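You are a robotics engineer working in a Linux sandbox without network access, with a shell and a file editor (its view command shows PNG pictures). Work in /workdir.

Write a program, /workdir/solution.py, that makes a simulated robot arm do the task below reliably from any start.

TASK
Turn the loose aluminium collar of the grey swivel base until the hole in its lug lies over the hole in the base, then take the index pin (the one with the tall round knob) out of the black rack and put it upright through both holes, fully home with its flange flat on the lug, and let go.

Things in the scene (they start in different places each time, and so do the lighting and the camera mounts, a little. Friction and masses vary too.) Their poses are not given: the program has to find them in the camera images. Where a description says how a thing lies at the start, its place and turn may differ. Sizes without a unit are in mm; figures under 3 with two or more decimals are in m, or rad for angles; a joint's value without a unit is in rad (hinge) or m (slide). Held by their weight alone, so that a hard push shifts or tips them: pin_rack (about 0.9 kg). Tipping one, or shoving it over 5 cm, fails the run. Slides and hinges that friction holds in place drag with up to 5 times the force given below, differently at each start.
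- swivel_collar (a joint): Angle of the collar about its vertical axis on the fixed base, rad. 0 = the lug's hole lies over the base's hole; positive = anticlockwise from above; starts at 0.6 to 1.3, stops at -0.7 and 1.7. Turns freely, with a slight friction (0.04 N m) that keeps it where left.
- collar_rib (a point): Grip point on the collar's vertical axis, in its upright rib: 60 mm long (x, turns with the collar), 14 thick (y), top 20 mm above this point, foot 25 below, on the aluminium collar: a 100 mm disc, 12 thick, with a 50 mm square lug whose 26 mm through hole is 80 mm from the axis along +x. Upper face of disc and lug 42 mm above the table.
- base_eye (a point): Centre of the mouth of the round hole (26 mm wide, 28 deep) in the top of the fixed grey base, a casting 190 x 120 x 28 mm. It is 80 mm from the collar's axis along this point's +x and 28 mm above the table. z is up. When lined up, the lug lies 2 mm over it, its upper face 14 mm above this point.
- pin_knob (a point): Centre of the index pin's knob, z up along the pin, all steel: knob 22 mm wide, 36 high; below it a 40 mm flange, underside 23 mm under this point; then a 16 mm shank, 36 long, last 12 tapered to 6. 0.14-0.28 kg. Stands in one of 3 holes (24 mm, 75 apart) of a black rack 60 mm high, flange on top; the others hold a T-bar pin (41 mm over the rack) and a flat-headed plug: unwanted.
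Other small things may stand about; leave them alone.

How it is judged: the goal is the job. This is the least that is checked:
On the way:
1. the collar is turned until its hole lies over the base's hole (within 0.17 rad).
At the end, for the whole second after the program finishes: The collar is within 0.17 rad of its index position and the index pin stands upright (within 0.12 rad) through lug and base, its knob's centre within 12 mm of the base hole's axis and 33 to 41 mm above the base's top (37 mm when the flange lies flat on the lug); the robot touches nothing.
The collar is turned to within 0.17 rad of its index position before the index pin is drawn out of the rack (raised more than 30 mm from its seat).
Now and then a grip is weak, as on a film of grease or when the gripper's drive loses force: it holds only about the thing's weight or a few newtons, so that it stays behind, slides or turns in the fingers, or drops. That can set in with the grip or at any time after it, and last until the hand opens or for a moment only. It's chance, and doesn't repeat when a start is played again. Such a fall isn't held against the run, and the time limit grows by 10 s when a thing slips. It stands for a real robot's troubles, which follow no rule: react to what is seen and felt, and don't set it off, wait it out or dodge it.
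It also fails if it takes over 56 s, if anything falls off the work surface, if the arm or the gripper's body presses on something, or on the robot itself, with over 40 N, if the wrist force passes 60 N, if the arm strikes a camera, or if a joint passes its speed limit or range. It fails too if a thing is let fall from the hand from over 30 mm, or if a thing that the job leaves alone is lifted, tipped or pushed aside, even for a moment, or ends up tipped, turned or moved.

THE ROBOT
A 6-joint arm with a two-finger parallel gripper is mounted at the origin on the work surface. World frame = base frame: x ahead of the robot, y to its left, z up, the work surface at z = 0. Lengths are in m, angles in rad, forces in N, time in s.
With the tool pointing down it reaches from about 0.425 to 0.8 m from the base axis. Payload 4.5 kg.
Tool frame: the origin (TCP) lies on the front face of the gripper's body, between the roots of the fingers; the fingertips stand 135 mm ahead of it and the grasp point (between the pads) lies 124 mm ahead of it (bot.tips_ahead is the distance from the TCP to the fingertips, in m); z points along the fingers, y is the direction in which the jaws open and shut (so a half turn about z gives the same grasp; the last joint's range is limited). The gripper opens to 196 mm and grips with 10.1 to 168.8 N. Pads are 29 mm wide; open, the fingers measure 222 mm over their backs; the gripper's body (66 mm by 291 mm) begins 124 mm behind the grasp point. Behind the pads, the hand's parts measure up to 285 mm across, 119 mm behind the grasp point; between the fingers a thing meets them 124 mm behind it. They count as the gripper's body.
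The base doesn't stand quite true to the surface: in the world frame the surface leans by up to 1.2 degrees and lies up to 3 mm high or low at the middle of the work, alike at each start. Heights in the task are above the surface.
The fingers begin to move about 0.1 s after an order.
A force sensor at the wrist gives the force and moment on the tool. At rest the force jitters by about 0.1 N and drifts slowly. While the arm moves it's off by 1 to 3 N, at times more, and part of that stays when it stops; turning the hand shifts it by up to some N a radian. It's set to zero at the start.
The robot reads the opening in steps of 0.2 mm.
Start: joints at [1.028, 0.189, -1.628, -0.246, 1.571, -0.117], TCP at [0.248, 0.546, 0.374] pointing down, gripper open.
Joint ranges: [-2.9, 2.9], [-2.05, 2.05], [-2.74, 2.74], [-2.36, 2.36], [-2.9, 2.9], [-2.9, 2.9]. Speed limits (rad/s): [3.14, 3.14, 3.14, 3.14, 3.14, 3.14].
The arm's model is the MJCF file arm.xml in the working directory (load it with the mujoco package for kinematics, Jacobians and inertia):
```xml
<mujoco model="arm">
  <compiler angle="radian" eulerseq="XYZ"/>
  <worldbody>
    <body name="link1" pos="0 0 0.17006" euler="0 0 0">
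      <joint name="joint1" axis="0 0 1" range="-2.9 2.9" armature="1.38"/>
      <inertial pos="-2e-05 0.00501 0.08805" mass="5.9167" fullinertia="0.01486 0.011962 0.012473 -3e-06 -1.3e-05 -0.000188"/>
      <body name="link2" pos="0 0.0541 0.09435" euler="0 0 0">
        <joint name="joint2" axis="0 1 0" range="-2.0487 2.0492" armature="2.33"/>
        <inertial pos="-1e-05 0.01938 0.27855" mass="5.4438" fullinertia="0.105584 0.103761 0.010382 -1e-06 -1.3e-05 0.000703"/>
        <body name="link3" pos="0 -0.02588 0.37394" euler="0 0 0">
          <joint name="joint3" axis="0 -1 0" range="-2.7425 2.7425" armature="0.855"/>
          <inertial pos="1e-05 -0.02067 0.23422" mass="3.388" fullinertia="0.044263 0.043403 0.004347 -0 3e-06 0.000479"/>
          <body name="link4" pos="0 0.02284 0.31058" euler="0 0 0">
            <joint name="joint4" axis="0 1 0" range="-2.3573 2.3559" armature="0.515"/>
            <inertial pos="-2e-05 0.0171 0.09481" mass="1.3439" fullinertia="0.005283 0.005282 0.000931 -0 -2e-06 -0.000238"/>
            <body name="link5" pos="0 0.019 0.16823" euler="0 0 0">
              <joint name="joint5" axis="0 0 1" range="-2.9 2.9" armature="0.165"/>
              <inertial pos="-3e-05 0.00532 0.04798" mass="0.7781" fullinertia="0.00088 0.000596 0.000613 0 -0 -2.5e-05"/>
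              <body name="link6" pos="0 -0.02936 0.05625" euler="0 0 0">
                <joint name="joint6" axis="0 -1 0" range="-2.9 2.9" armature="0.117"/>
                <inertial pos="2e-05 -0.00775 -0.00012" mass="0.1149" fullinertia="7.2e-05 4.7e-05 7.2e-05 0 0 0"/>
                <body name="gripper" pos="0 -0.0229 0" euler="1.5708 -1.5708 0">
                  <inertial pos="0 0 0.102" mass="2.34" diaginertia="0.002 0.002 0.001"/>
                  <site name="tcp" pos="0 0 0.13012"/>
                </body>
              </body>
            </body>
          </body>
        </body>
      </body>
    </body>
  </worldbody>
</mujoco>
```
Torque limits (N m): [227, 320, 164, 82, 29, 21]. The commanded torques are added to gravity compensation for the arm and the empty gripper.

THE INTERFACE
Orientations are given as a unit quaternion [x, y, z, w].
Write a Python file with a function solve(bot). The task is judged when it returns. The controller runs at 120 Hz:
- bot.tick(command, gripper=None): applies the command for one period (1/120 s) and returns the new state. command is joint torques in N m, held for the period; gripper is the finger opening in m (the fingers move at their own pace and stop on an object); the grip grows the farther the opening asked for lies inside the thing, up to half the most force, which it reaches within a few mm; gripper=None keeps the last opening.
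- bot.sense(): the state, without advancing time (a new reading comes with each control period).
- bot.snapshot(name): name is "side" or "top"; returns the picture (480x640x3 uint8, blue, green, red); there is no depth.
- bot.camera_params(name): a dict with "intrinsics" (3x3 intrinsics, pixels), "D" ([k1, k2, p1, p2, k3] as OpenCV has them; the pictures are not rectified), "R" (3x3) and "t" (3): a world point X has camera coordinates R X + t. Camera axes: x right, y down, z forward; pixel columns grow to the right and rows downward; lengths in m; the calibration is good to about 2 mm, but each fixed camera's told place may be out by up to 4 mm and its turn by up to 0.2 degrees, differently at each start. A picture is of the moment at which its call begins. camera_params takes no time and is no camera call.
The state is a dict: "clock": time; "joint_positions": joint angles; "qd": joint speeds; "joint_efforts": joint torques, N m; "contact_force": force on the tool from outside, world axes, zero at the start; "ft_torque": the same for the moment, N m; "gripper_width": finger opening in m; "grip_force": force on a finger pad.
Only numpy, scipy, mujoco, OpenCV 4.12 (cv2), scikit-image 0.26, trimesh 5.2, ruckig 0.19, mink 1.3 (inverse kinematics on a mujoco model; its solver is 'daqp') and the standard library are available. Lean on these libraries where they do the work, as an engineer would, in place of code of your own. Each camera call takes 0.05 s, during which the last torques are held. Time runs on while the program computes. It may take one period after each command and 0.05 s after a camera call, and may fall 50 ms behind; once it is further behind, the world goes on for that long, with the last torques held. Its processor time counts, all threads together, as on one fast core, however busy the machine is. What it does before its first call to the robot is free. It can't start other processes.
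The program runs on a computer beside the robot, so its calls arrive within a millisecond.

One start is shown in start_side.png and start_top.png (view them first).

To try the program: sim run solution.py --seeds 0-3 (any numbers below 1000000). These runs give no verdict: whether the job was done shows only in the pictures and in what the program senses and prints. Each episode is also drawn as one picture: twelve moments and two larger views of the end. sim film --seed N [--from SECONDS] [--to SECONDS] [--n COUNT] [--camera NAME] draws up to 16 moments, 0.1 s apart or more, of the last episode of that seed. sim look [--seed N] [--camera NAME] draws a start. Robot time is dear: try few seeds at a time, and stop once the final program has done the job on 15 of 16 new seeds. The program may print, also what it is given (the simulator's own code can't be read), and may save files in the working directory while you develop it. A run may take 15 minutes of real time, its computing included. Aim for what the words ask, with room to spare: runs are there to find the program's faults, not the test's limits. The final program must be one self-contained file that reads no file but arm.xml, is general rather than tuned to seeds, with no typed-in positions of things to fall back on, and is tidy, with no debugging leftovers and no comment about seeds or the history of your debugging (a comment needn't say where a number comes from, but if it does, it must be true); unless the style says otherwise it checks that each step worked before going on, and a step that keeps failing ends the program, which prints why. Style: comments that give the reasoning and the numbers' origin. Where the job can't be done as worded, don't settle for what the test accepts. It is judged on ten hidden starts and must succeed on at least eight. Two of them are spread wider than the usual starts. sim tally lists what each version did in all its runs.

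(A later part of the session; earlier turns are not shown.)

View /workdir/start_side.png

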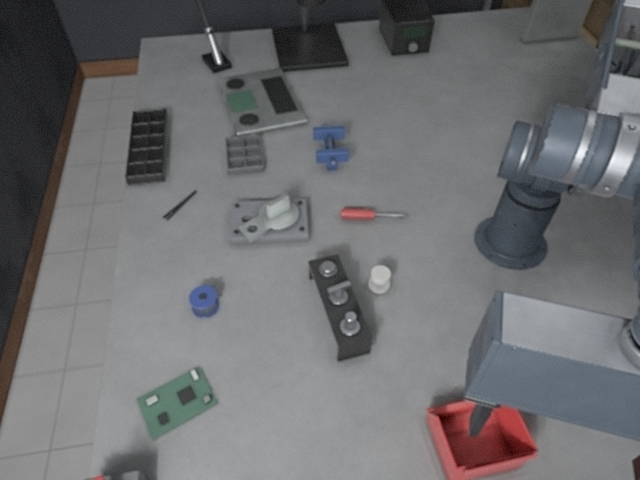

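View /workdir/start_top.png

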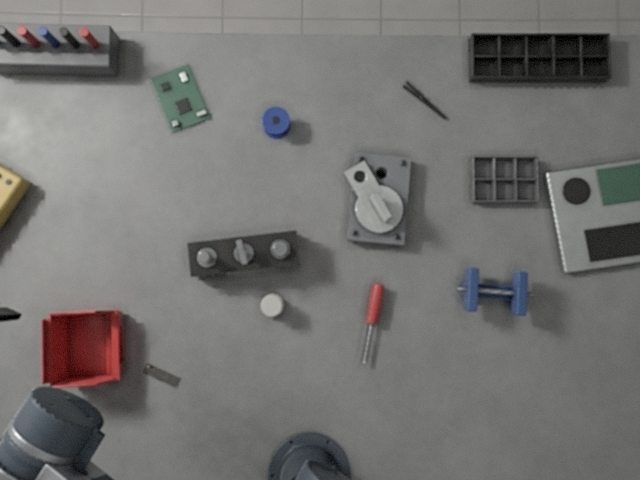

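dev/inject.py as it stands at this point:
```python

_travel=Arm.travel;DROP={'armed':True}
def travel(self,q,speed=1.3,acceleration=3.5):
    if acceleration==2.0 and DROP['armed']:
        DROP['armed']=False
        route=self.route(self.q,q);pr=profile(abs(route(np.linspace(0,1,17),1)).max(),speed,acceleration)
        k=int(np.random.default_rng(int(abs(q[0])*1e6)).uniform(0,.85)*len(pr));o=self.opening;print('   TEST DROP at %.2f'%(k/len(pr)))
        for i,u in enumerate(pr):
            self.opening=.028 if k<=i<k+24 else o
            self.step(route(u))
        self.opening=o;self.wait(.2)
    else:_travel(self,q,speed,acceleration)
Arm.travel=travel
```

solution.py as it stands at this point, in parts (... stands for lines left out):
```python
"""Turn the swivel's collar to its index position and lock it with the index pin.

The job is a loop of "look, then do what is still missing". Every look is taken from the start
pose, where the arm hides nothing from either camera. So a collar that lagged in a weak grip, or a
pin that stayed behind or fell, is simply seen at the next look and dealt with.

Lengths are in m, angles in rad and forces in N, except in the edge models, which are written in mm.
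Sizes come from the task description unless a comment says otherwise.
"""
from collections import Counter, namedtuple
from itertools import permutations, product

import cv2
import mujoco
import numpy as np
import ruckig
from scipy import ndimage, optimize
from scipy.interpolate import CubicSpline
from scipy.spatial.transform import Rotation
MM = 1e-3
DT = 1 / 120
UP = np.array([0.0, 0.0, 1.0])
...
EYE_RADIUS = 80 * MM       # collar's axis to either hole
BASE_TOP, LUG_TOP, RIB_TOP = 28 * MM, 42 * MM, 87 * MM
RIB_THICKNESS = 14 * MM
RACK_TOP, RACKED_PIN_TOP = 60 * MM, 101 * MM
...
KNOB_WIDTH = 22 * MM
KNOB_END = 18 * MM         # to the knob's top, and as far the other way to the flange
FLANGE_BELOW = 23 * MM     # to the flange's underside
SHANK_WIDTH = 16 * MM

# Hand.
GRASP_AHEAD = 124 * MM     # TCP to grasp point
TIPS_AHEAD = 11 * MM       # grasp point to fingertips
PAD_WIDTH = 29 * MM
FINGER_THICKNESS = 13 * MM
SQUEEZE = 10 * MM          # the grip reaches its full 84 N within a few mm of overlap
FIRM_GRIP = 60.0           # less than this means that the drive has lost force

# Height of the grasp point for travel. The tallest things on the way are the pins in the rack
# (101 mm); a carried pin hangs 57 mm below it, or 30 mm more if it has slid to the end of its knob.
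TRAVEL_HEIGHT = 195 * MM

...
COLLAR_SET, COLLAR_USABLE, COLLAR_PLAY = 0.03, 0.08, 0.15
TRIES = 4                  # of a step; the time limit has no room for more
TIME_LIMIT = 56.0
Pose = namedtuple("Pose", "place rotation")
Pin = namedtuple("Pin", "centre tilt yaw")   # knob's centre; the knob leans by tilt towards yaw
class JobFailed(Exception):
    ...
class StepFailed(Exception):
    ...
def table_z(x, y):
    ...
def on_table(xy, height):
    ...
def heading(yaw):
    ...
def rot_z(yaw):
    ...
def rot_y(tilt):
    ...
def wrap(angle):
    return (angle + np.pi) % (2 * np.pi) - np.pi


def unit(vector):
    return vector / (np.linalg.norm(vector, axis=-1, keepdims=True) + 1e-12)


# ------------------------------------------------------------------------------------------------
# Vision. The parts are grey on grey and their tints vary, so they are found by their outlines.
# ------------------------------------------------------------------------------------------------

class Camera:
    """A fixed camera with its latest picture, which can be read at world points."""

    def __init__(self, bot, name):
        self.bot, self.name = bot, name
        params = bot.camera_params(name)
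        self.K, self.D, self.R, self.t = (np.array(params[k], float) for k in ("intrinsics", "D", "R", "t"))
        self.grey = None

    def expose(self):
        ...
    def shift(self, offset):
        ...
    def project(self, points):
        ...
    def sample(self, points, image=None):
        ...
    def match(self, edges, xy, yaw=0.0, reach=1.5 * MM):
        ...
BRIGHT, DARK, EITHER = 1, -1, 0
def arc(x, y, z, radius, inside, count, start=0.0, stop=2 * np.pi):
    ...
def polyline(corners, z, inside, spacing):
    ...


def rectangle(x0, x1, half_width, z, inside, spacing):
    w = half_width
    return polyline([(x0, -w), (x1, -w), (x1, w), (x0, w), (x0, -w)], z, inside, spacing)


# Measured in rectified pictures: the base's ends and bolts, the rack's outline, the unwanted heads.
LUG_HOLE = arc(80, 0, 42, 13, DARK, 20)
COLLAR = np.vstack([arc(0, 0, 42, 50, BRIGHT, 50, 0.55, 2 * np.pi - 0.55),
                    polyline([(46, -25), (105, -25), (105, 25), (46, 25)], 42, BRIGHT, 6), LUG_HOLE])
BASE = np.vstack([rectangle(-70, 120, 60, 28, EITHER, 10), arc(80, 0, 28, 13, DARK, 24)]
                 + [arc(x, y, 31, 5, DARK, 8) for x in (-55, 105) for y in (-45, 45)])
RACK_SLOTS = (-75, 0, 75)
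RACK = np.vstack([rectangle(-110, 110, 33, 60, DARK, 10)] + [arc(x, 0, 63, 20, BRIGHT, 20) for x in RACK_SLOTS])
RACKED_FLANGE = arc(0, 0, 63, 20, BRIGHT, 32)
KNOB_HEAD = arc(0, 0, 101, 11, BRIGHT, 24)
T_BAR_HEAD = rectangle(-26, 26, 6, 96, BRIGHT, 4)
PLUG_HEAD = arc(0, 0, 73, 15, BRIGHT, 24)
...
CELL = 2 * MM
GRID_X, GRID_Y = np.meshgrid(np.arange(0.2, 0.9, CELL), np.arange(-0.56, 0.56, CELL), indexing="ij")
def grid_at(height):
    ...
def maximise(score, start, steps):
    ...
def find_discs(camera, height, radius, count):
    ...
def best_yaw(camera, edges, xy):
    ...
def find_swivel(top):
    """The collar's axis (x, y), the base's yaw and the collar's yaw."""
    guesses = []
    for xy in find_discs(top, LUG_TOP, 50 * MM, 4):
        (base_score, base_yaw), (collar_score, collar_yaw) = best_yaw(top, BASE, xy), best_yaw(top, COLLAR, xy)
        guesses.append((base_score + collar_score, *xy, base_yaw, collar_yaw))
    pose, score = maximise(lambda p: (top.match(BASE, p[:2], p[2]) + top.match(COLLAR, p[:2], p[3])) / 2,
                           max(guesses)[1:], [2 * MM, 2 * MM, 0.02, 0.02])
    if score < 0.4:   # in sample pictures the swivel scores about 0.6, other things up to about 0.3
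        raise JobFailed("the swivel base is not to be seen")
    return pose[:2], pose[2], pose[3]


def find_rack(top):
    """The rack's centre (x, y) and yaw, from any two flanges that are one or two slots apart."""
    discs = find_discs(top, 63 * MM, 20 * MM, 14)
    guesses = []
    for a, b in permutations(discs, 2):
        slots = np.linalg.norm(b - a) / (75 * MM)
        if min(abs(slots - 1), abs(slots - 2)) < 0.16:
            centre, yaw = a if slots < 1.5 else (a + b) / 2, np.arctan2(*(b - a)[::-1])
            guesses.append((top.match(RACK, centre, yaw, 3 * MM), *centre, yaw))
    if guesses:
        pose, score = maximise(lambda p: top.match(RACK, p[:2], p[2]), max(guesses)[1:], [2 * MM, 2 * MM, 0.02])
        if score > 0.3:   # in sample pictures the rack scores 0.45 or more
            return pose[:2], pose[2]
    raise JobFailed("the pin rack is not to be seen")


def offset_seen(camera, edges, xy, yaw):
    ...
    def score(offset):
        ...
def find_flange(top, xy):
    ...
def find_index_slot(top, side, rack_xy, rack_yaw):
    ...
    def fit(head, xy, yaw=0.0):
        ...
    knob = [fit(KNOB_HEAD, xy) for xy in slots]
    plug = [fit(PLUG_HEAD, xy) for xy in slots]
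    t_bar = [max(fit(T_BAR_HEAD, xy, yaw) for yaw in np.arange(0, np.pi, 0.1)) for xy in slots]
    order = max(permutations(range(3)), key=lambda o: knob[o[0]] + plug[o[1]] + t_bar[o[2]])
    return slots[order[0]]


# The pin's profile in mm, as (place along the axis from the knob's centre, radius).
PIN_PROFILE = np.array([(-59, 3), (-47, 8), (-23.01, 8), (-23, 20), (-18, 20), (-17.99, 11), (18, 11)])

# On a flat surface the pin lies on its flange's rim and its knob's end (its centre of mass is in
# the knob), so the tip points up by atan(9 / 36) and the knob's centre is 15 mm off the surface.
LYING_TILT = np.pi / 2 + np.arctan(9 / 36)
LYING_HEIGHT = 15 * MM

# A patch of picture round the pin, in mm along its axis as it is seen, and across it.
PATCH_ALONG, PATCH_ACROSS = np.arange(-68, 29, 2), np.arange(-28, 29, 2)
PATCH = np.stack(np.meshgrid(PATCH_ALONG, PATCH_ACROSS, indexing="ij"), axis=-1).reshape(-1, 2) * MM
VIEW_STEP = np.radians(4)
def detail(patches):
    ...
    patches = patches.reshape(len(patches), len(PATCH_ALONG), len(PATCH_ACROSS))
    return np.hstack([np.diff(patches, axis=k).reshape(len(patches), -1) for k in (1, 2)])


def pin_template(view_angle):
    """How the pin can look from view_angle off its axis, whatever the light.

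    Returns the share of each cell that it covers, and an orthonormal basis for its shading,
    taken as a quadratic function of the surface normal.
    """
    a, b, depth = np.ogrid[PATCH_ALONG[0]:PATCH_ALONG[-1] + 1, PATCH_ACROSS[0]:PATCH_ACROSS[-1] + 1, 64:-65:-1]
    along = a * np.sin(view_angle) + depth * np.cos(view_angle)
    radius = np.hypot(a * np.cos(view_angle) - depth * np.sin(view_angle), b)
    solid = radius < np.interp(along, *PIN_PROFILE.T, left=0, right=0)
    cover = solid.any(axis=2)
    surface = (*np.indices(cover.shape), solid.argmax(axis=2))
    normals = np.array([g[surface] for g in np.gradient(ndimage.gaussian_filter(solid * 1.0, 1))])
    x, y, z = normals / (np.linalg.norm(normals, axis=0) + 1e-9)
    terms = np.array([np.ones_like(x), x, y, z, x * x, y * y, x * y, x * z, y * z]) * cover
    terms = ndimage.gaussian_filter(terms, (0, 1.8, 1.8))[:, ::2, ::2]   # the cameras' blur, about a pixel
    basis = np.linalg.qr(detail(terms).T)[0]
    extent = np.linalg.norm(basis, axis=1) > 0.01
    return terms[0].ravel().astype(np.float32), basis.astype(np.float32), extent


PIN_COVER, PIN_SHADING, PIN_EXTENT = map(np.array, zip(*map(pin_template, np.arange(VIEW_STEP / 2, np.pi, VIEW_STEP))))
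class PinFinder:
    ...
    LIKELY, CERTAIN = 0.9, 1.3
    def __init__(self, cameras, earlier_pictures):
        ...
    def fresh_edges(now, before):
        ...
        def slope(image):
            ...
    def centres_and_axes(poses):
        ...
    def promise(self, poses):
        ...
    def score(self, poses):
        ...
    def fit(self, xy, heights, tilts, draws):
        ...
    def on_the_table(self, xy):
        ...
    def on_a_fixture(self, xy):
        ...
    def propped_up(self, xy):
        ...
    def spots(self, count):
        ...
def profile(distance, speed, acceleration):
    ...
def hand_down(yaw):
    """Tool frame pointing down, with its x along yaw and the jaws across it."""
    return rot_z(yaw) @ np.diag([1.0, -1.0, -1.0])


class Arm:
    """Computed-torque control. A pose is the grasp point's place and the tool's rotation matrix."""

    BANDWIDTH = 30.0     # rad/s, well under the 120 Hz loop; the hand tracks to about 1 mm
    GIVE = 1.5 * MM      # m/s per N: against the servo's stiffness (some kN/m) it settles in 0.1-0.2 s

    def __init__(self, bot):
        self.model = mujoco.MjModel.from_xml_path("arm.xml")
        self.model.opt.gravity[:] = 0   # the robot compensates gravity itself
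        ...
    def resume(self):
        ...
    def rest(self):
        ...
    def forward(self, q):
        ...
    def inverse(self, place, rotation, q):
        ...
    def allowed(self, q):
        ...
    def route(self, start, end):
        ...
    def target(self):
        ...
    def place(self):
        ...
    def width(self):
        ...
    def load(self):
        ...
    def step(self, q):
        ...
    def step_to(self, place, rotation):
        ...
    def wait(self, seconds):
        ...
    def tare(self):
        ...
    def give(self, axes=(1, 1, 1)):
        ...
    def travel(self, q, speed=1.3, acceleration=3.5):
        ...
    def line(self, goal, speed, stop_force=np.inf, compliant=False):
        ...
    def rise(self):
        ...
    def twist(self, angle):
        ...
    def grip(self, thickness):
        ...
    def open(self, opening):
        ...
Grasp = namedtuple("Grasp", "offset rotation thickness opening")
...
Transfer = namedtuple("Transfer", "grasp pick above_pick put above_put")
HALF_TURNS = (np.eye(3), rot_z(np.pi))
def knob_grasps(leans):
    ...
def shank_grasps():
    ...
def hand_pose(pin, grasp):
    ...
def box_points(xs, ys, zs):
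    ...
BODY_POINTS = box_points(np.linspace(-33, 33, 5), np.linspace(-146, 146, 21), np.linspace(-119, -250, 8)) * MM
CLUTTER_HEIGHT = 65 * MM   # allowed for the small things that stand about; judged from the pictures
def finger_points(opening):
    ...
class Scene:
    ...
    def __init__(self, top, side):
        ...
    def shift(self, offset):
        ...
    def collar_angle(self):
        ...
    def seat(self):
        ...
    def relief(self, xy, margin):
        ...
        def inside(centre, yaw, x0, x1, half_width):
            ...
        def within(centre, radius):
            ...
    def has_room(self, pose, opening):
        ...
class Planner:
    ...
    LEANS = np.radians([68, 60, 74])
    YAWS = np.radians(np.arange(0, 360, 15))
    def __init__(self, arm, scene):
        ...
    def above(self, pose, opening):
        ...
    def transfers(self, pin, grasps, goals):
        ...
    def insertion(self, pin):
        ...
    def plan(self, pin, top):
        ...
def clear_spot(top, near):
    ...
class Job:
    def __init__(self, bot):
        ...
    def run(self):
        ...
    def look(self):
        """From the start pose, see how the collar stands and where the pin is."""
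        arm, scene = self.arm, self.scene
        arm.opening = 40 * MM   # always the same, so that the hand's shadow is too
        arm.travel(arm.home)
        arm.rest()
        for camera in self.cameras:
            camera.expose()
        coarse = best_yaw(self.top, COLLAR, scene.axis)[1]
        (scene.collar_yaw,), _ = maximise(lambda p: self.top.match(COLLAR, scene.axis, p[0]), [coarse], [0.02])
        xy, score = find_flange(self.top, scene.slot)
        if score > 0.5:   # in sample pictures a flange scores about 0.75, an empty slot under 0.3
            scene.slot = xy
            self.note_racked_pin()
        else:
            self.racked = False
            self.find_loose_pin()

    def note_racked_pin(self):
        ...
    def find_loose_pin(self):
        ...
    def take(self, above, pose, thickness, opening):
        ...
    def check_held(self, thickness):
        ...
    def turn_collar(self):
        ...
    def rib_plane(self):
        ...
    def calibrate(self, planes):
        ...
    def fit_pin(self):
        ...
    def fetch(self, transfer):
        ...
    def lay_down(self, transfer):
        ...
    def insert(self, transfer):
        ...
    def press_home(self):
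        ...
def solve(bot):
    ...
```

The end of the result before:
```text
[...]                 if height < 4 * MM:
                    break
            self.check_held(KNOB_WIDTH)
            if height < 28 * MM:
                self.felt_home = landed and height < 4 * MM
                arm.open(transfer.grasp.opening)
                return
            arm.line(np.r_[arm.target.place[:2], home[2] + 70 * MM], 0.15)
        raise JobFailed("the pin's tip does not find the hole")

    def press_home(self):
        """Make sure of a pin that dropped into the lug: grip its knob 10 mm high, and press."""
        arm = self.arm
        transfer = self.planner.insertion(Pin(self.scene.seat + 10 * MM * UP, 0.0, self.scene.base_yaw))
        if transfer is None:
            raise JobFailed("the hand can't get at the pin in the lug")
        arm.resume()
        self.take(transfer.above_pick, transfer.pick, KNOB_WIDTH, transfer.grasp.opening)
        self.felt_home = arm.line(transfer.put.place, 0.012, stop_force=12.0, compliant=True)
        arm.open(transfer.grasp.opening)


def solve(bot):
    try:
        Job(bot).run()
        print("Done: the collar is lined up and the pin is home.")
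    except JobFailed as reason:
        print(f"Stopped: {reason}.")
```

```bash
cd /workdir; cat /tmp/ed.py - > /tmp/e.py <<'EOF'
rep("if score < 0.4:   # in sample pictures the swivel scores about 0.6, other things up to about 0.3","if score < 0.35:   # in sample pictures the swivel scores 0.6 or more")
rep("if score > 0.5:   # in sample","if score > 0.45:   # in sample")
rep("if score > 0.3:   # in sample pictures the rack","if score > 0.27:   # in sample pictures the rack")
rep("# Measured in rectified pictures:","# Read off rectified pictures:")
rep('''    Returns the share of each cell that it covers, and an orthonormal basis for its shading,
    taken as a quadratic function of the surface normal.''','''    Returns the share of each cell that it covers, an orthonormal basis for the detail of its
    shading (taken as a quadratic function of the surface normal), and where that basis is not zero.''')
rep("the hand tracks to about 1 mm","the hand tracks to 1-2 mm")
rep("FINGER_THICKNESS = 13 * MM\n","FINGER_THICKNESS = 13 * MM   # 222 mm over the backs when open by 196 mm\n")
rep("Lengths are in m, angles in rad and forces in N, except in the edge models, which are written in mm.","Lengths are in m, angles in rad and forces in N; the shapes of the parts are written in mm.")
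rep('''

# The pin's profile in mm''','''

# ------------------------------------------------------------------------------------------------
# Finding a pin that has fallen. Its outline alone is too faint, so its shading is used as well.
# ------------------------------------------------------------------------------------------------

# The pin's profile in mm''')
save()
EOF
python /tmp/e.py; sed -n 335,600p solution.py
cat solution.py dev/log_tail.py <(sed 's/uniform(0,.85)/uniform(.1,.3)/' dev/inject.py) dev/forcelay.py > droptest.py; sim run droptest.py --seeds 20
cat solution.py dev/log_tail.py dev/inject.py > droptest.py; sim run droptest.py --seeds 25-28
```

```text
        self.random = np.random.default_rng(0)

    @staticmethod
    def fresh_edges(now, before):
        """0 to 1: how much new detail there is round each pixel. Noise gives under 0.01."""
        def slope(image):
            return np.hypot(*np.gradient(cv2.GaussianBlur(image, (0, 0), 0.8)))
        fresh = np.clip((np.minimum(slope(now - before), slope(now)) - 0.01) / 0.025, 0, 1)
        return cv2.GaussianBlur(fresh, (0, 0), 2)

    @staticmethod
    def centres_and_axes(poses):
        """From columns of (x, y, height, tilt, yaw)."""
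        x, y, height, tilt, yaw = poses
        return (np.c_[x, y, table_z(x, y) + height],
                np.c_[np.sin(tilt) * np.cos(yaw), np.sin(tilt) * np.sin(yaw), np.cos(tilt)])

    def promise(self, poses):
        """A cheap first test of each pose: does its axis run through new detail in both pictures?"""
        centres, axes = self.centres_and_axes(poses)
        spines = centres[:, None] + axes[:, None] * np.array([-50, -35, -20, -3, 14])[:, None] * MM
        return np.prod([camera.sample(spines, changed) + 0.1
                        for (camera, _), changed in zip(self.views, self.changed)], axis=(0, 2))

    def score(self, poses):
        """For each pose, how much of the change a pin pasted into the earlier pictures accounts for."""
        centres, axes = self.centres_and_axes(poses)
        total = 0
        for camera, earlier in self.views:
            towards = unit(-camera.R.T @ camera.t - centres)
            across = unit(np.cross(towards, axes))
            frames = np.stack([np.cross(across, towards), across], axis=1)
            view = (np.arccos(0.9999 * np.sum(axes * towards, axis=1)) / VIEW_STEP).astype(int)
            origins = camera.project(centres)[:, None]
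            scales = (camera.project(centres[:, None] + MM * frames) - origins) / MM
            pixels = (origins + PATCH @ scales).astype(np.float32)
            now, before = (cv2.remap(image, pixels, None, cv2.INTER_LINEAR) for image in (camera.grey, earlier))
            # Without a pin, each spot should be as before, or blank where something has moved away.
            without = np.minimum(detail(now - before) ** 2, detail(now) ** 2)
            rest, basis = detail(now - before * (1 - PIN_COVER[view])), PIN_SHADING[view]
            rest -= (basis @ (rest[:, None] @ basis).transpose(0, 2, 1))[..., 0]
            gain = np.sum((without - rest ** 2) * PIN_EXTENT[view], axis=1)
            total += np.sign(gain) * np.sqrt(abs(gain))   # so that one view can't outvote the other
        return total

    def fit(self, xy, heights, tilts, draws):
        """(score, Pin) of the best pose within 55 mm of xy and the given bounds.

        The score's peak is only a few mm wide, so the search starts from the most promising of many
        random poses. It settles for the pin turned end for end too easily, so each third of the
        yaw's range gets a search of its own.
        """
        results = []
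        for yaw in (0.0, 2.1, 4.2):
            bounds = np.array([*((c - 55 * MM, c + 55 * MM) for c in xy), heights, tilts, (yaw - 0.2, yaw + 2.3)])
            poses = self.random.uniform(*bounds.T, (draws, 5))
            poses = poses[np.argsort(-self.promise(poses.T))[:draws // 40]]
            scores = np.concatenate([self.score(some.T) for some in np.array_split(poses, len(poses) // 50)])
            results.append(optimize.differential_evolution(
                lambda poses: -self.score(poses), bounds, init=poses[np.argsort(-scores)[:30]], maxiter=30,
                strategy="randtobest1bin", vectorized=True, updating="deferred", polish=False, seed=0))
        best = min(results, key=lambda result: result.fun)
        x, y, height, tilt, yaw = best.x
        return -best.fun, Pin(on_table((x, y), height), tilt, yaw)

    def on_the_table(self, xy):
        return self.fit(xy, [LYING_HEIGHT] * 2, [LYING_TILT] * 2, 20000)

    def on_a_fixture(self, xy):
        """Lying on the swivel or the rack, or with one end resting on it."""
        return self.fit(xy, (LYING_HEIGHT, RACK_TOP + LYING_HEIGHT), (1.2, 2.3), 60000)

    def propped_up(self, xy):
        """On its tip, leaning on something."""
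        return self.fit(xy, (30 * MM, 95 * MM), (0.0, 1.2), 60000)

    def spots(self, count):
        """Places where the top picture has most new detail, on the scale of a pin."""
        top, _ = self.views[0]
        amount = cv2.GaussianBlur(top.sample(grid_at(30 * MM), self.changed[0]), (0, 0), 15 * MM / CELL)
        peaks = np.flatnonzero((amount == ndimage.maximum_filter(amount, 25)) & (amount > 0.08))
        peaks = peaks[np.argsort(-amount.flat[peaks])[:count]]
        return np.c_[GRID_X.flat[peaks], GRID_Y.flat[peaks]]


# ------------------------------------------------------------------------------------------------
# The arm
# ------------------------------------------------------------------------------------------------

def profile(distance, speed, acceleration):
    """Fraction of a jerk-limited move that is done after each control period."""
    if distance < 1e-6:
        return []
    goal, trajectory = ruckig.InputParameter(1), ruckig.Trajectory(1)
    goal.target_position = [distance]
    goal.max_velocity, goal.max_acceleration, goal.max_jerk = [speed], [acceleration], [8 * acceleration]
    ruckig.Ruckig(1).calculate(goal, trajectory)
    times = np.linspace(0, trajectory.duration, int(trajectory.duration / DT) + 2)[1:]
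    return [trajectory.at_time(t)[0][0] / distance for t in times]


def hand_down(yaw):
    """Tool frame pointing down, with its x along yaw and the jaws across it."""
    return rot_z(yaw) @ np.diag([1.0, -1.0, -1.0])


class Arm:
    """Computed-torque control. A pose is the grasp point's place and the tool's rotation matrix."""

    BANDWIDTH = 30.0     # rad/s, well under the 120 Hz loop; the hand tracks to 1-2 mm
    GIVE = 1.5 * MM      # m/s per N: against the servo's stiffness (some kN/m) it settles in 0.1-0.2 s

    def __init__(self, bot):
        self.model = mujoco.MjModel.from_xml_path("arm.xml")
        self.model.opt.gravity[:] = 0   # the robot compensates gravity itself
        self.data = mujoco.MjData(self.model)
        self.bot = bot
        self.opening = None
        self.resume()
        self.home = self.q.copy()

    def resume(self):
        """Take up control wherever the arm now stands."""
        self.state = self.bot.sense()
        self.q, self.qd = np.array(self.state["joint_positions"]), np.zeros(6)
        self.integral = np.zeros(6)
        self.force = self.force_zero = np.array(self.state["contact_force"])

    def rest(self):
        """Leave the arm to gravity compensation and joint friction while the program computes."""
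        self.wait(0.1)
        self.bot.tick(np.zeros(6), self.opening)

    def forward(self, q):
        self.data.qpos[:] = q
        mujoco.mj_kinematics(self.model, self.data)
        rotation = self.data.site("tcp").xmat.reshape(3, 3).copy()
        return Pose(self.data.site("tcp").xpos + GRASP_AHEAD * rotation[:, 2], rotation)

    def inverse(self, place, rotation, q):
        """Joint angles for a pose by Newton steps from q, or None if the arm can't take it."""
        jacobian = np.zeros((6, 6))
        for _ in range(40):
            p, r = self.forward(q)
            error = np.r_[place - p, Rotation.from_matrix(rotation @ r.T).as_rotvec()]
            if abs(error).max() < 1e-7:
                return q if self.allowed(q) else None
            mujoco.mj_comPos(self.model, self.data)
            mujoco.mj_jac(self.model, self.data, jacobian[:3], jacobian[3:], p, self.model.body("gripper").id)
            change = np.linalg.solve(jacobian.T @ jacobian + 1e-6 * np.eye(6), jacobian.T @ error)
            q = q + change * min(1.0, 0.4 / abs(change).max())
        return None

    def allowed(self, q):
        """In range, clear of the wrist's singularity, and with joint 4 off the table and the base."""
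        self.forward(q)
        x, y, z = self.data.body("link4").xpos
        return (np.all(abs(q) < self.model.jnt_range[:, 1] - 0.03) and np.sin(q[4]) > 0.25
                and np.hypot(x, y) > 0.15 and z > 0.165)

    def route(self, start, end):
        """Spline of joint angles between two sets of them, or None if there is no way.

        The hand turns as it would in a plain joint move, but the grasp point keeps to an arc round
        the base, since in a plain joint move it would sag as the hand tilts.
        """
        ends = [(np.hypot(x, y), np.arctan2(y, x), z) for x, y, z in (self.forward(q).place for q in (start, end))]
        points = []
        for q, (radius, azimuth, z) in zip(np.linspace(start, end, 9), np.linspace(*ends, 9)):
            points.append(self.inverse(np.r_[radius * heading(azimuth), z], self.forward(q).rotation, q))
            if points[-1] is None:
                return None
        return CubicSpline(np.linspace(0, 1, 9), points)

    @property
    def target(self):
        return self.forward(self.q)

    @property
    def place(self):
        return self.forward(self.state["joint_positions"]).place

    @property
    def width(self):
        return self.state["gripper_width"]

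    @property
    def load(self):
        return self.force - self.force_zero

    def step(self, q):
        """One control period towards q. The integral term takes up joint friction and the payload.

        The joints are springy, so within one period a motor feels only its own inertia. Feedback
        scaled by the whole arm's (up to five times that) sets the outstretched arm buzzing at
        60 Hz, so it is scaled by the mean of the two.
        """
        qd = (q - self.q) / DT
        error = self.q - self.state["joint_positions"]
        self.integral += error * DT
        w = self.BANDWIDTH
        feedback = w * w * (error + 4 * self.integral) + 1.6 * w * ((qd + self.qd) / 2 - self.state["qd"])
        self.data.qpos[:], self.data.qvel[:] = self.state["joint_positions"], self.qd
        self.data.qacc[:] = np.clip((qd - self.qd) / DT, -6, 6) + feedback / 2
        mujoco.mj_inverse(self.model, self.data)
        self.q, self.qd = q, qd
        self.state = self.bot.tick(self.data.qfrc_inverse + self.model.dof_armature * feedback / 2, self.opening)
        self.force = self.force + 0.4 * (self.state["contact_force"] - self.force)

    def step_to(self, place, rotation):
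        q = self.inverse(place, rotation, self.q)
        if q is None:
            raise JobFailed("the hand's path leaves the arm's reach")
        self.step(q)

    def wait(self, seconds):
        for _ in range(round(seconds / DT)):
            self.step(self.q)

    def tare(self):
        """The sensor keeps an offset of some N from each move, so it is zeroed before it is used."""
        self.wait(0.15)
        self.force_zero = self.force

    def give(self, axes=(1, 1, 1)):
        """Step that relieves the load on the hand, with a 1 N dead band for sensor error."""
        load = self.load * axes
        return unit(load) * np.clip(np.linalg.norm(load) - 1.0, 0, 20) * self.GIVE * DT

    def travel(self, q, speed=1.3, acceleration=3.5):
        """Move through free air. The limits are the fastest joint's; 1.3 rad/s is 40 % of its most."""
        route = self.route(self.q, q)
        if route is None:
            raise JobFailed("the hand's path leaves the arm's reach")
        for done in profile(abs(route(np.linspace(0, 1, 17), 1)).max(), speed, acceleration):
            self.step(route(done))

    def line(self, goal, speed, stop_force=np.inf, compliant=False):
        """Straight move, giving way sideways if compliant. Returns True if stop_force stopped it."""
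        start, rotation = self.target
        drift = np.zeros(3)
        for done in profile(np.linalg.norm(goal - start), speed, 1.2):
            if compliant:
                drift += self.give((1, 1, 0))
            self.step_to(start + done * (goal - start) + drift, rotation)
            if -self.load @ unit(goal - start) > stop_force:
                return True
        return False

    def rise(self):
        """Straight up to travel height."""
        place = self.target.place
        self.line(np.r_[place[:2], max(place[2], TRAVEL_HEIGHT)], 0.3)

    def twist(self, angle):
        """Turn the hand about the vertical, letting whatever it holds lead it."""
        place, rotation = self.target
        for done in [*profile(abs(angle), 0.9, 2.5), *[1.0] * 30]:   # then 0.25 s to settle
            place = place + self.give()
            self.step_to(place, rot_z(done * angle) @ rotation)

    def grip(self, thickness):
        """Close slowly, the hand moving over to centre itself on the part instead of shoving it."""
        self.tare()
        place, rotation = self.target
        closing = np.arange(self.opening, thickness - SQUEEZE, -40 * MM * DT)
seed 20: ran (48.99 s, 0.62 s of it while the program computed)
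  peaks (forces smoothed over 0.04 s; joint_speed as a share of its limit): {'wrist_N': 13.62, 'joint_speed': 0.41}
  printed:
    cal 2 [0.  3.9]
       rise at 8.6 felt False
       look 10.7 angle 0.005 racked True
       plan None [ 0.35 -0.13 -2.15 -0.45  1.57  0.32] [-0.52  0.33 -1.63 -0.39  1.57 -0.54]
       TEST DROP at 0.26
    18.6 s, putting the pin in: the jaws are at 12 mm, not on a part of 22 mm
       rise at 18.9 felt False
       fit [0.015 0.015] 2.66 [ 0.595 -0.022  0.015] 1.82 5.28
       look 21.4 angle 0.005 racked False
       plan (0.022, array([ 0.509, -0.105,  0.014])) [-0.52  0.42 -1.29  0.42  1.87  0.44] [-0.07  0.55 -1.62 -0.15  0.43  2.06]
       insert off [ 0.4 -0.2 -4.5]
       rise at 45.0 felt True
       look 47.7 angle 0.008 racked False
    Done: the collar is lined up and the pin is home.
    data/run_1799218629273721188.pkl
seed 20 drawn, picture: /workdir/pics/film_50_20.png
1 run
seed 25: ran (36.5 s, 0.5 s of it while the program computed)
  peaks (forces smoothed over 0.04 s; joint_speed as a share of its limit): {'wrist_N': 10.8, 'joint_speed': 0.44}
  printed:
    cal 2 [ 3.1 -0.4]
       rise at 8.1 felt False
       look 10.1 angle 0.004 racked True
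       TEST DROP at 0.45
    17.2 s, putting the pin in: the jaws are at 12 mm, not on a part of 22 mm
       rise at 17.4 felt False
       fit [0.015 0.015] 3.25 [ 0.511 -0.305  0.017] 1.82 0.79
       look 19.8 angle 0.011 racked False
       insert off [ 0.2 -0.2  1.6]
       rise at 32.5 felt True
       look 35.2 angle 0.002 racked False
    Done: the collar is lined up and the pin is home.
    data/run_1799218678326928407.pkl
seed 26: ran (40.24 s, 0.6 s of it while the program computed)
  peaks (forces smoothed over 0.04 s; joint_speed as a share of its limit): {'wrist_N': 12.63, 'joint_speed': 0.41}
  printed:
    cal 2 [ 5.5 -0.8]
       rise at 8.9 felt False
       look 10.8 angle -0.006 racked True
       TEST DROP at 0.20
    18.4 s, putting the pin in: the jaws are at 12 mm, not on a part of 22 mm
       rise at 18.7 felt False
       fit [0.015 0.015] 4.39 [0.725 0.131 0.014] 1.82 2.13
       look 21.0 angle -0.006 racked False
       insert off [ 0.7 -0.4 -3. ]
       rise at 36.0 felt True
       look 38.9 angle -0.011 racked False
    Done: the collar is lined up and the pin is home.
    data/run_1799218681531206711.pkl
seed 27: ran (57.22 s, 1.22 s of it while the program computed)
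  peaks (forces smoothed over 0.04 s; joint_speed as a share of its limit): {'wrist_N': 13.4, 'joint_speed': 0.42}
  printed:
    cal 2 [-3.6  2.9]
       rise at 8.8 felt False
       look 10.9 angle -0.001 racked True
       TEST DROP at 0.31
    19.2 s, putting the pin in: the jaws are at 12 mm, not on a part of 22 mm
       rise at 19.4 felt False
       fit [0.015 0.015] 2.75 [0.621 0.051 0.014] 1.82 4.87
       look 22.0 angle -0.000 racked False
       insert off [ 0.7 13.1 14.2]
       rise at 37.7 felt False
       fit [0.015 0.015] 2.11 [ 0.522 -0.055  0.015] 1.82 4.76
       look 40.9 angle -0.035 racked False
       insert off [ 0.4 -0.1 -1.9]
    Done: the collar is lined up and the pin is home.
    data/run_1799218704628802426.pkl
seed 28: ran (38.83 s, 2.24 s of it while the program computed)
  peaks (forces smoothed over 0.04 s; joint_speed as a share of its limit): {'wrist_N': 11.22, 'joint_speed': 0.41}
  printed:
    cal 2 [ 1.8 -2.6]
       rise at 8.2 felt False
       look 10.2 angle 0.005 racked True
       TEST DROP at 0.60
    18.0 s, putting the pin in: the jaws are at 12 mm, not on a part of 22 mm
       rise at 18.3 felt False
       fit [0.015 0.015] 3.74 [ 0.572 -0.121  0.015] 1.82 4.44
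       fit [0.015 0.075] 4.63 [ 0.566 -0.12   0.048] 1.30 4.34
       fit [0.03  0.095] 4.70 [ 0.566 -0.121  0.055] 1.09 4.32
       look 22.4 angle -0.008 racked False
       insert off [ 0.4 -0.  -0.2]
       rise at 34.7 felt True
       look 37.5 angle -0.011 racked False
    Done: the collar is lined up and the pin is home.
    data/run_1799218683480752510.pkl
seed 25 drawn, picture: /workdir/pics/film_54_25.png
seed 26 drawn, picture: /workdir/pics/film_54_26.png
seed 27 drawn, picture: /workdir/pics/film_54_27.png
seed 28 drawn, picture: /workdir/pics/film_54_28.png
4 run
```

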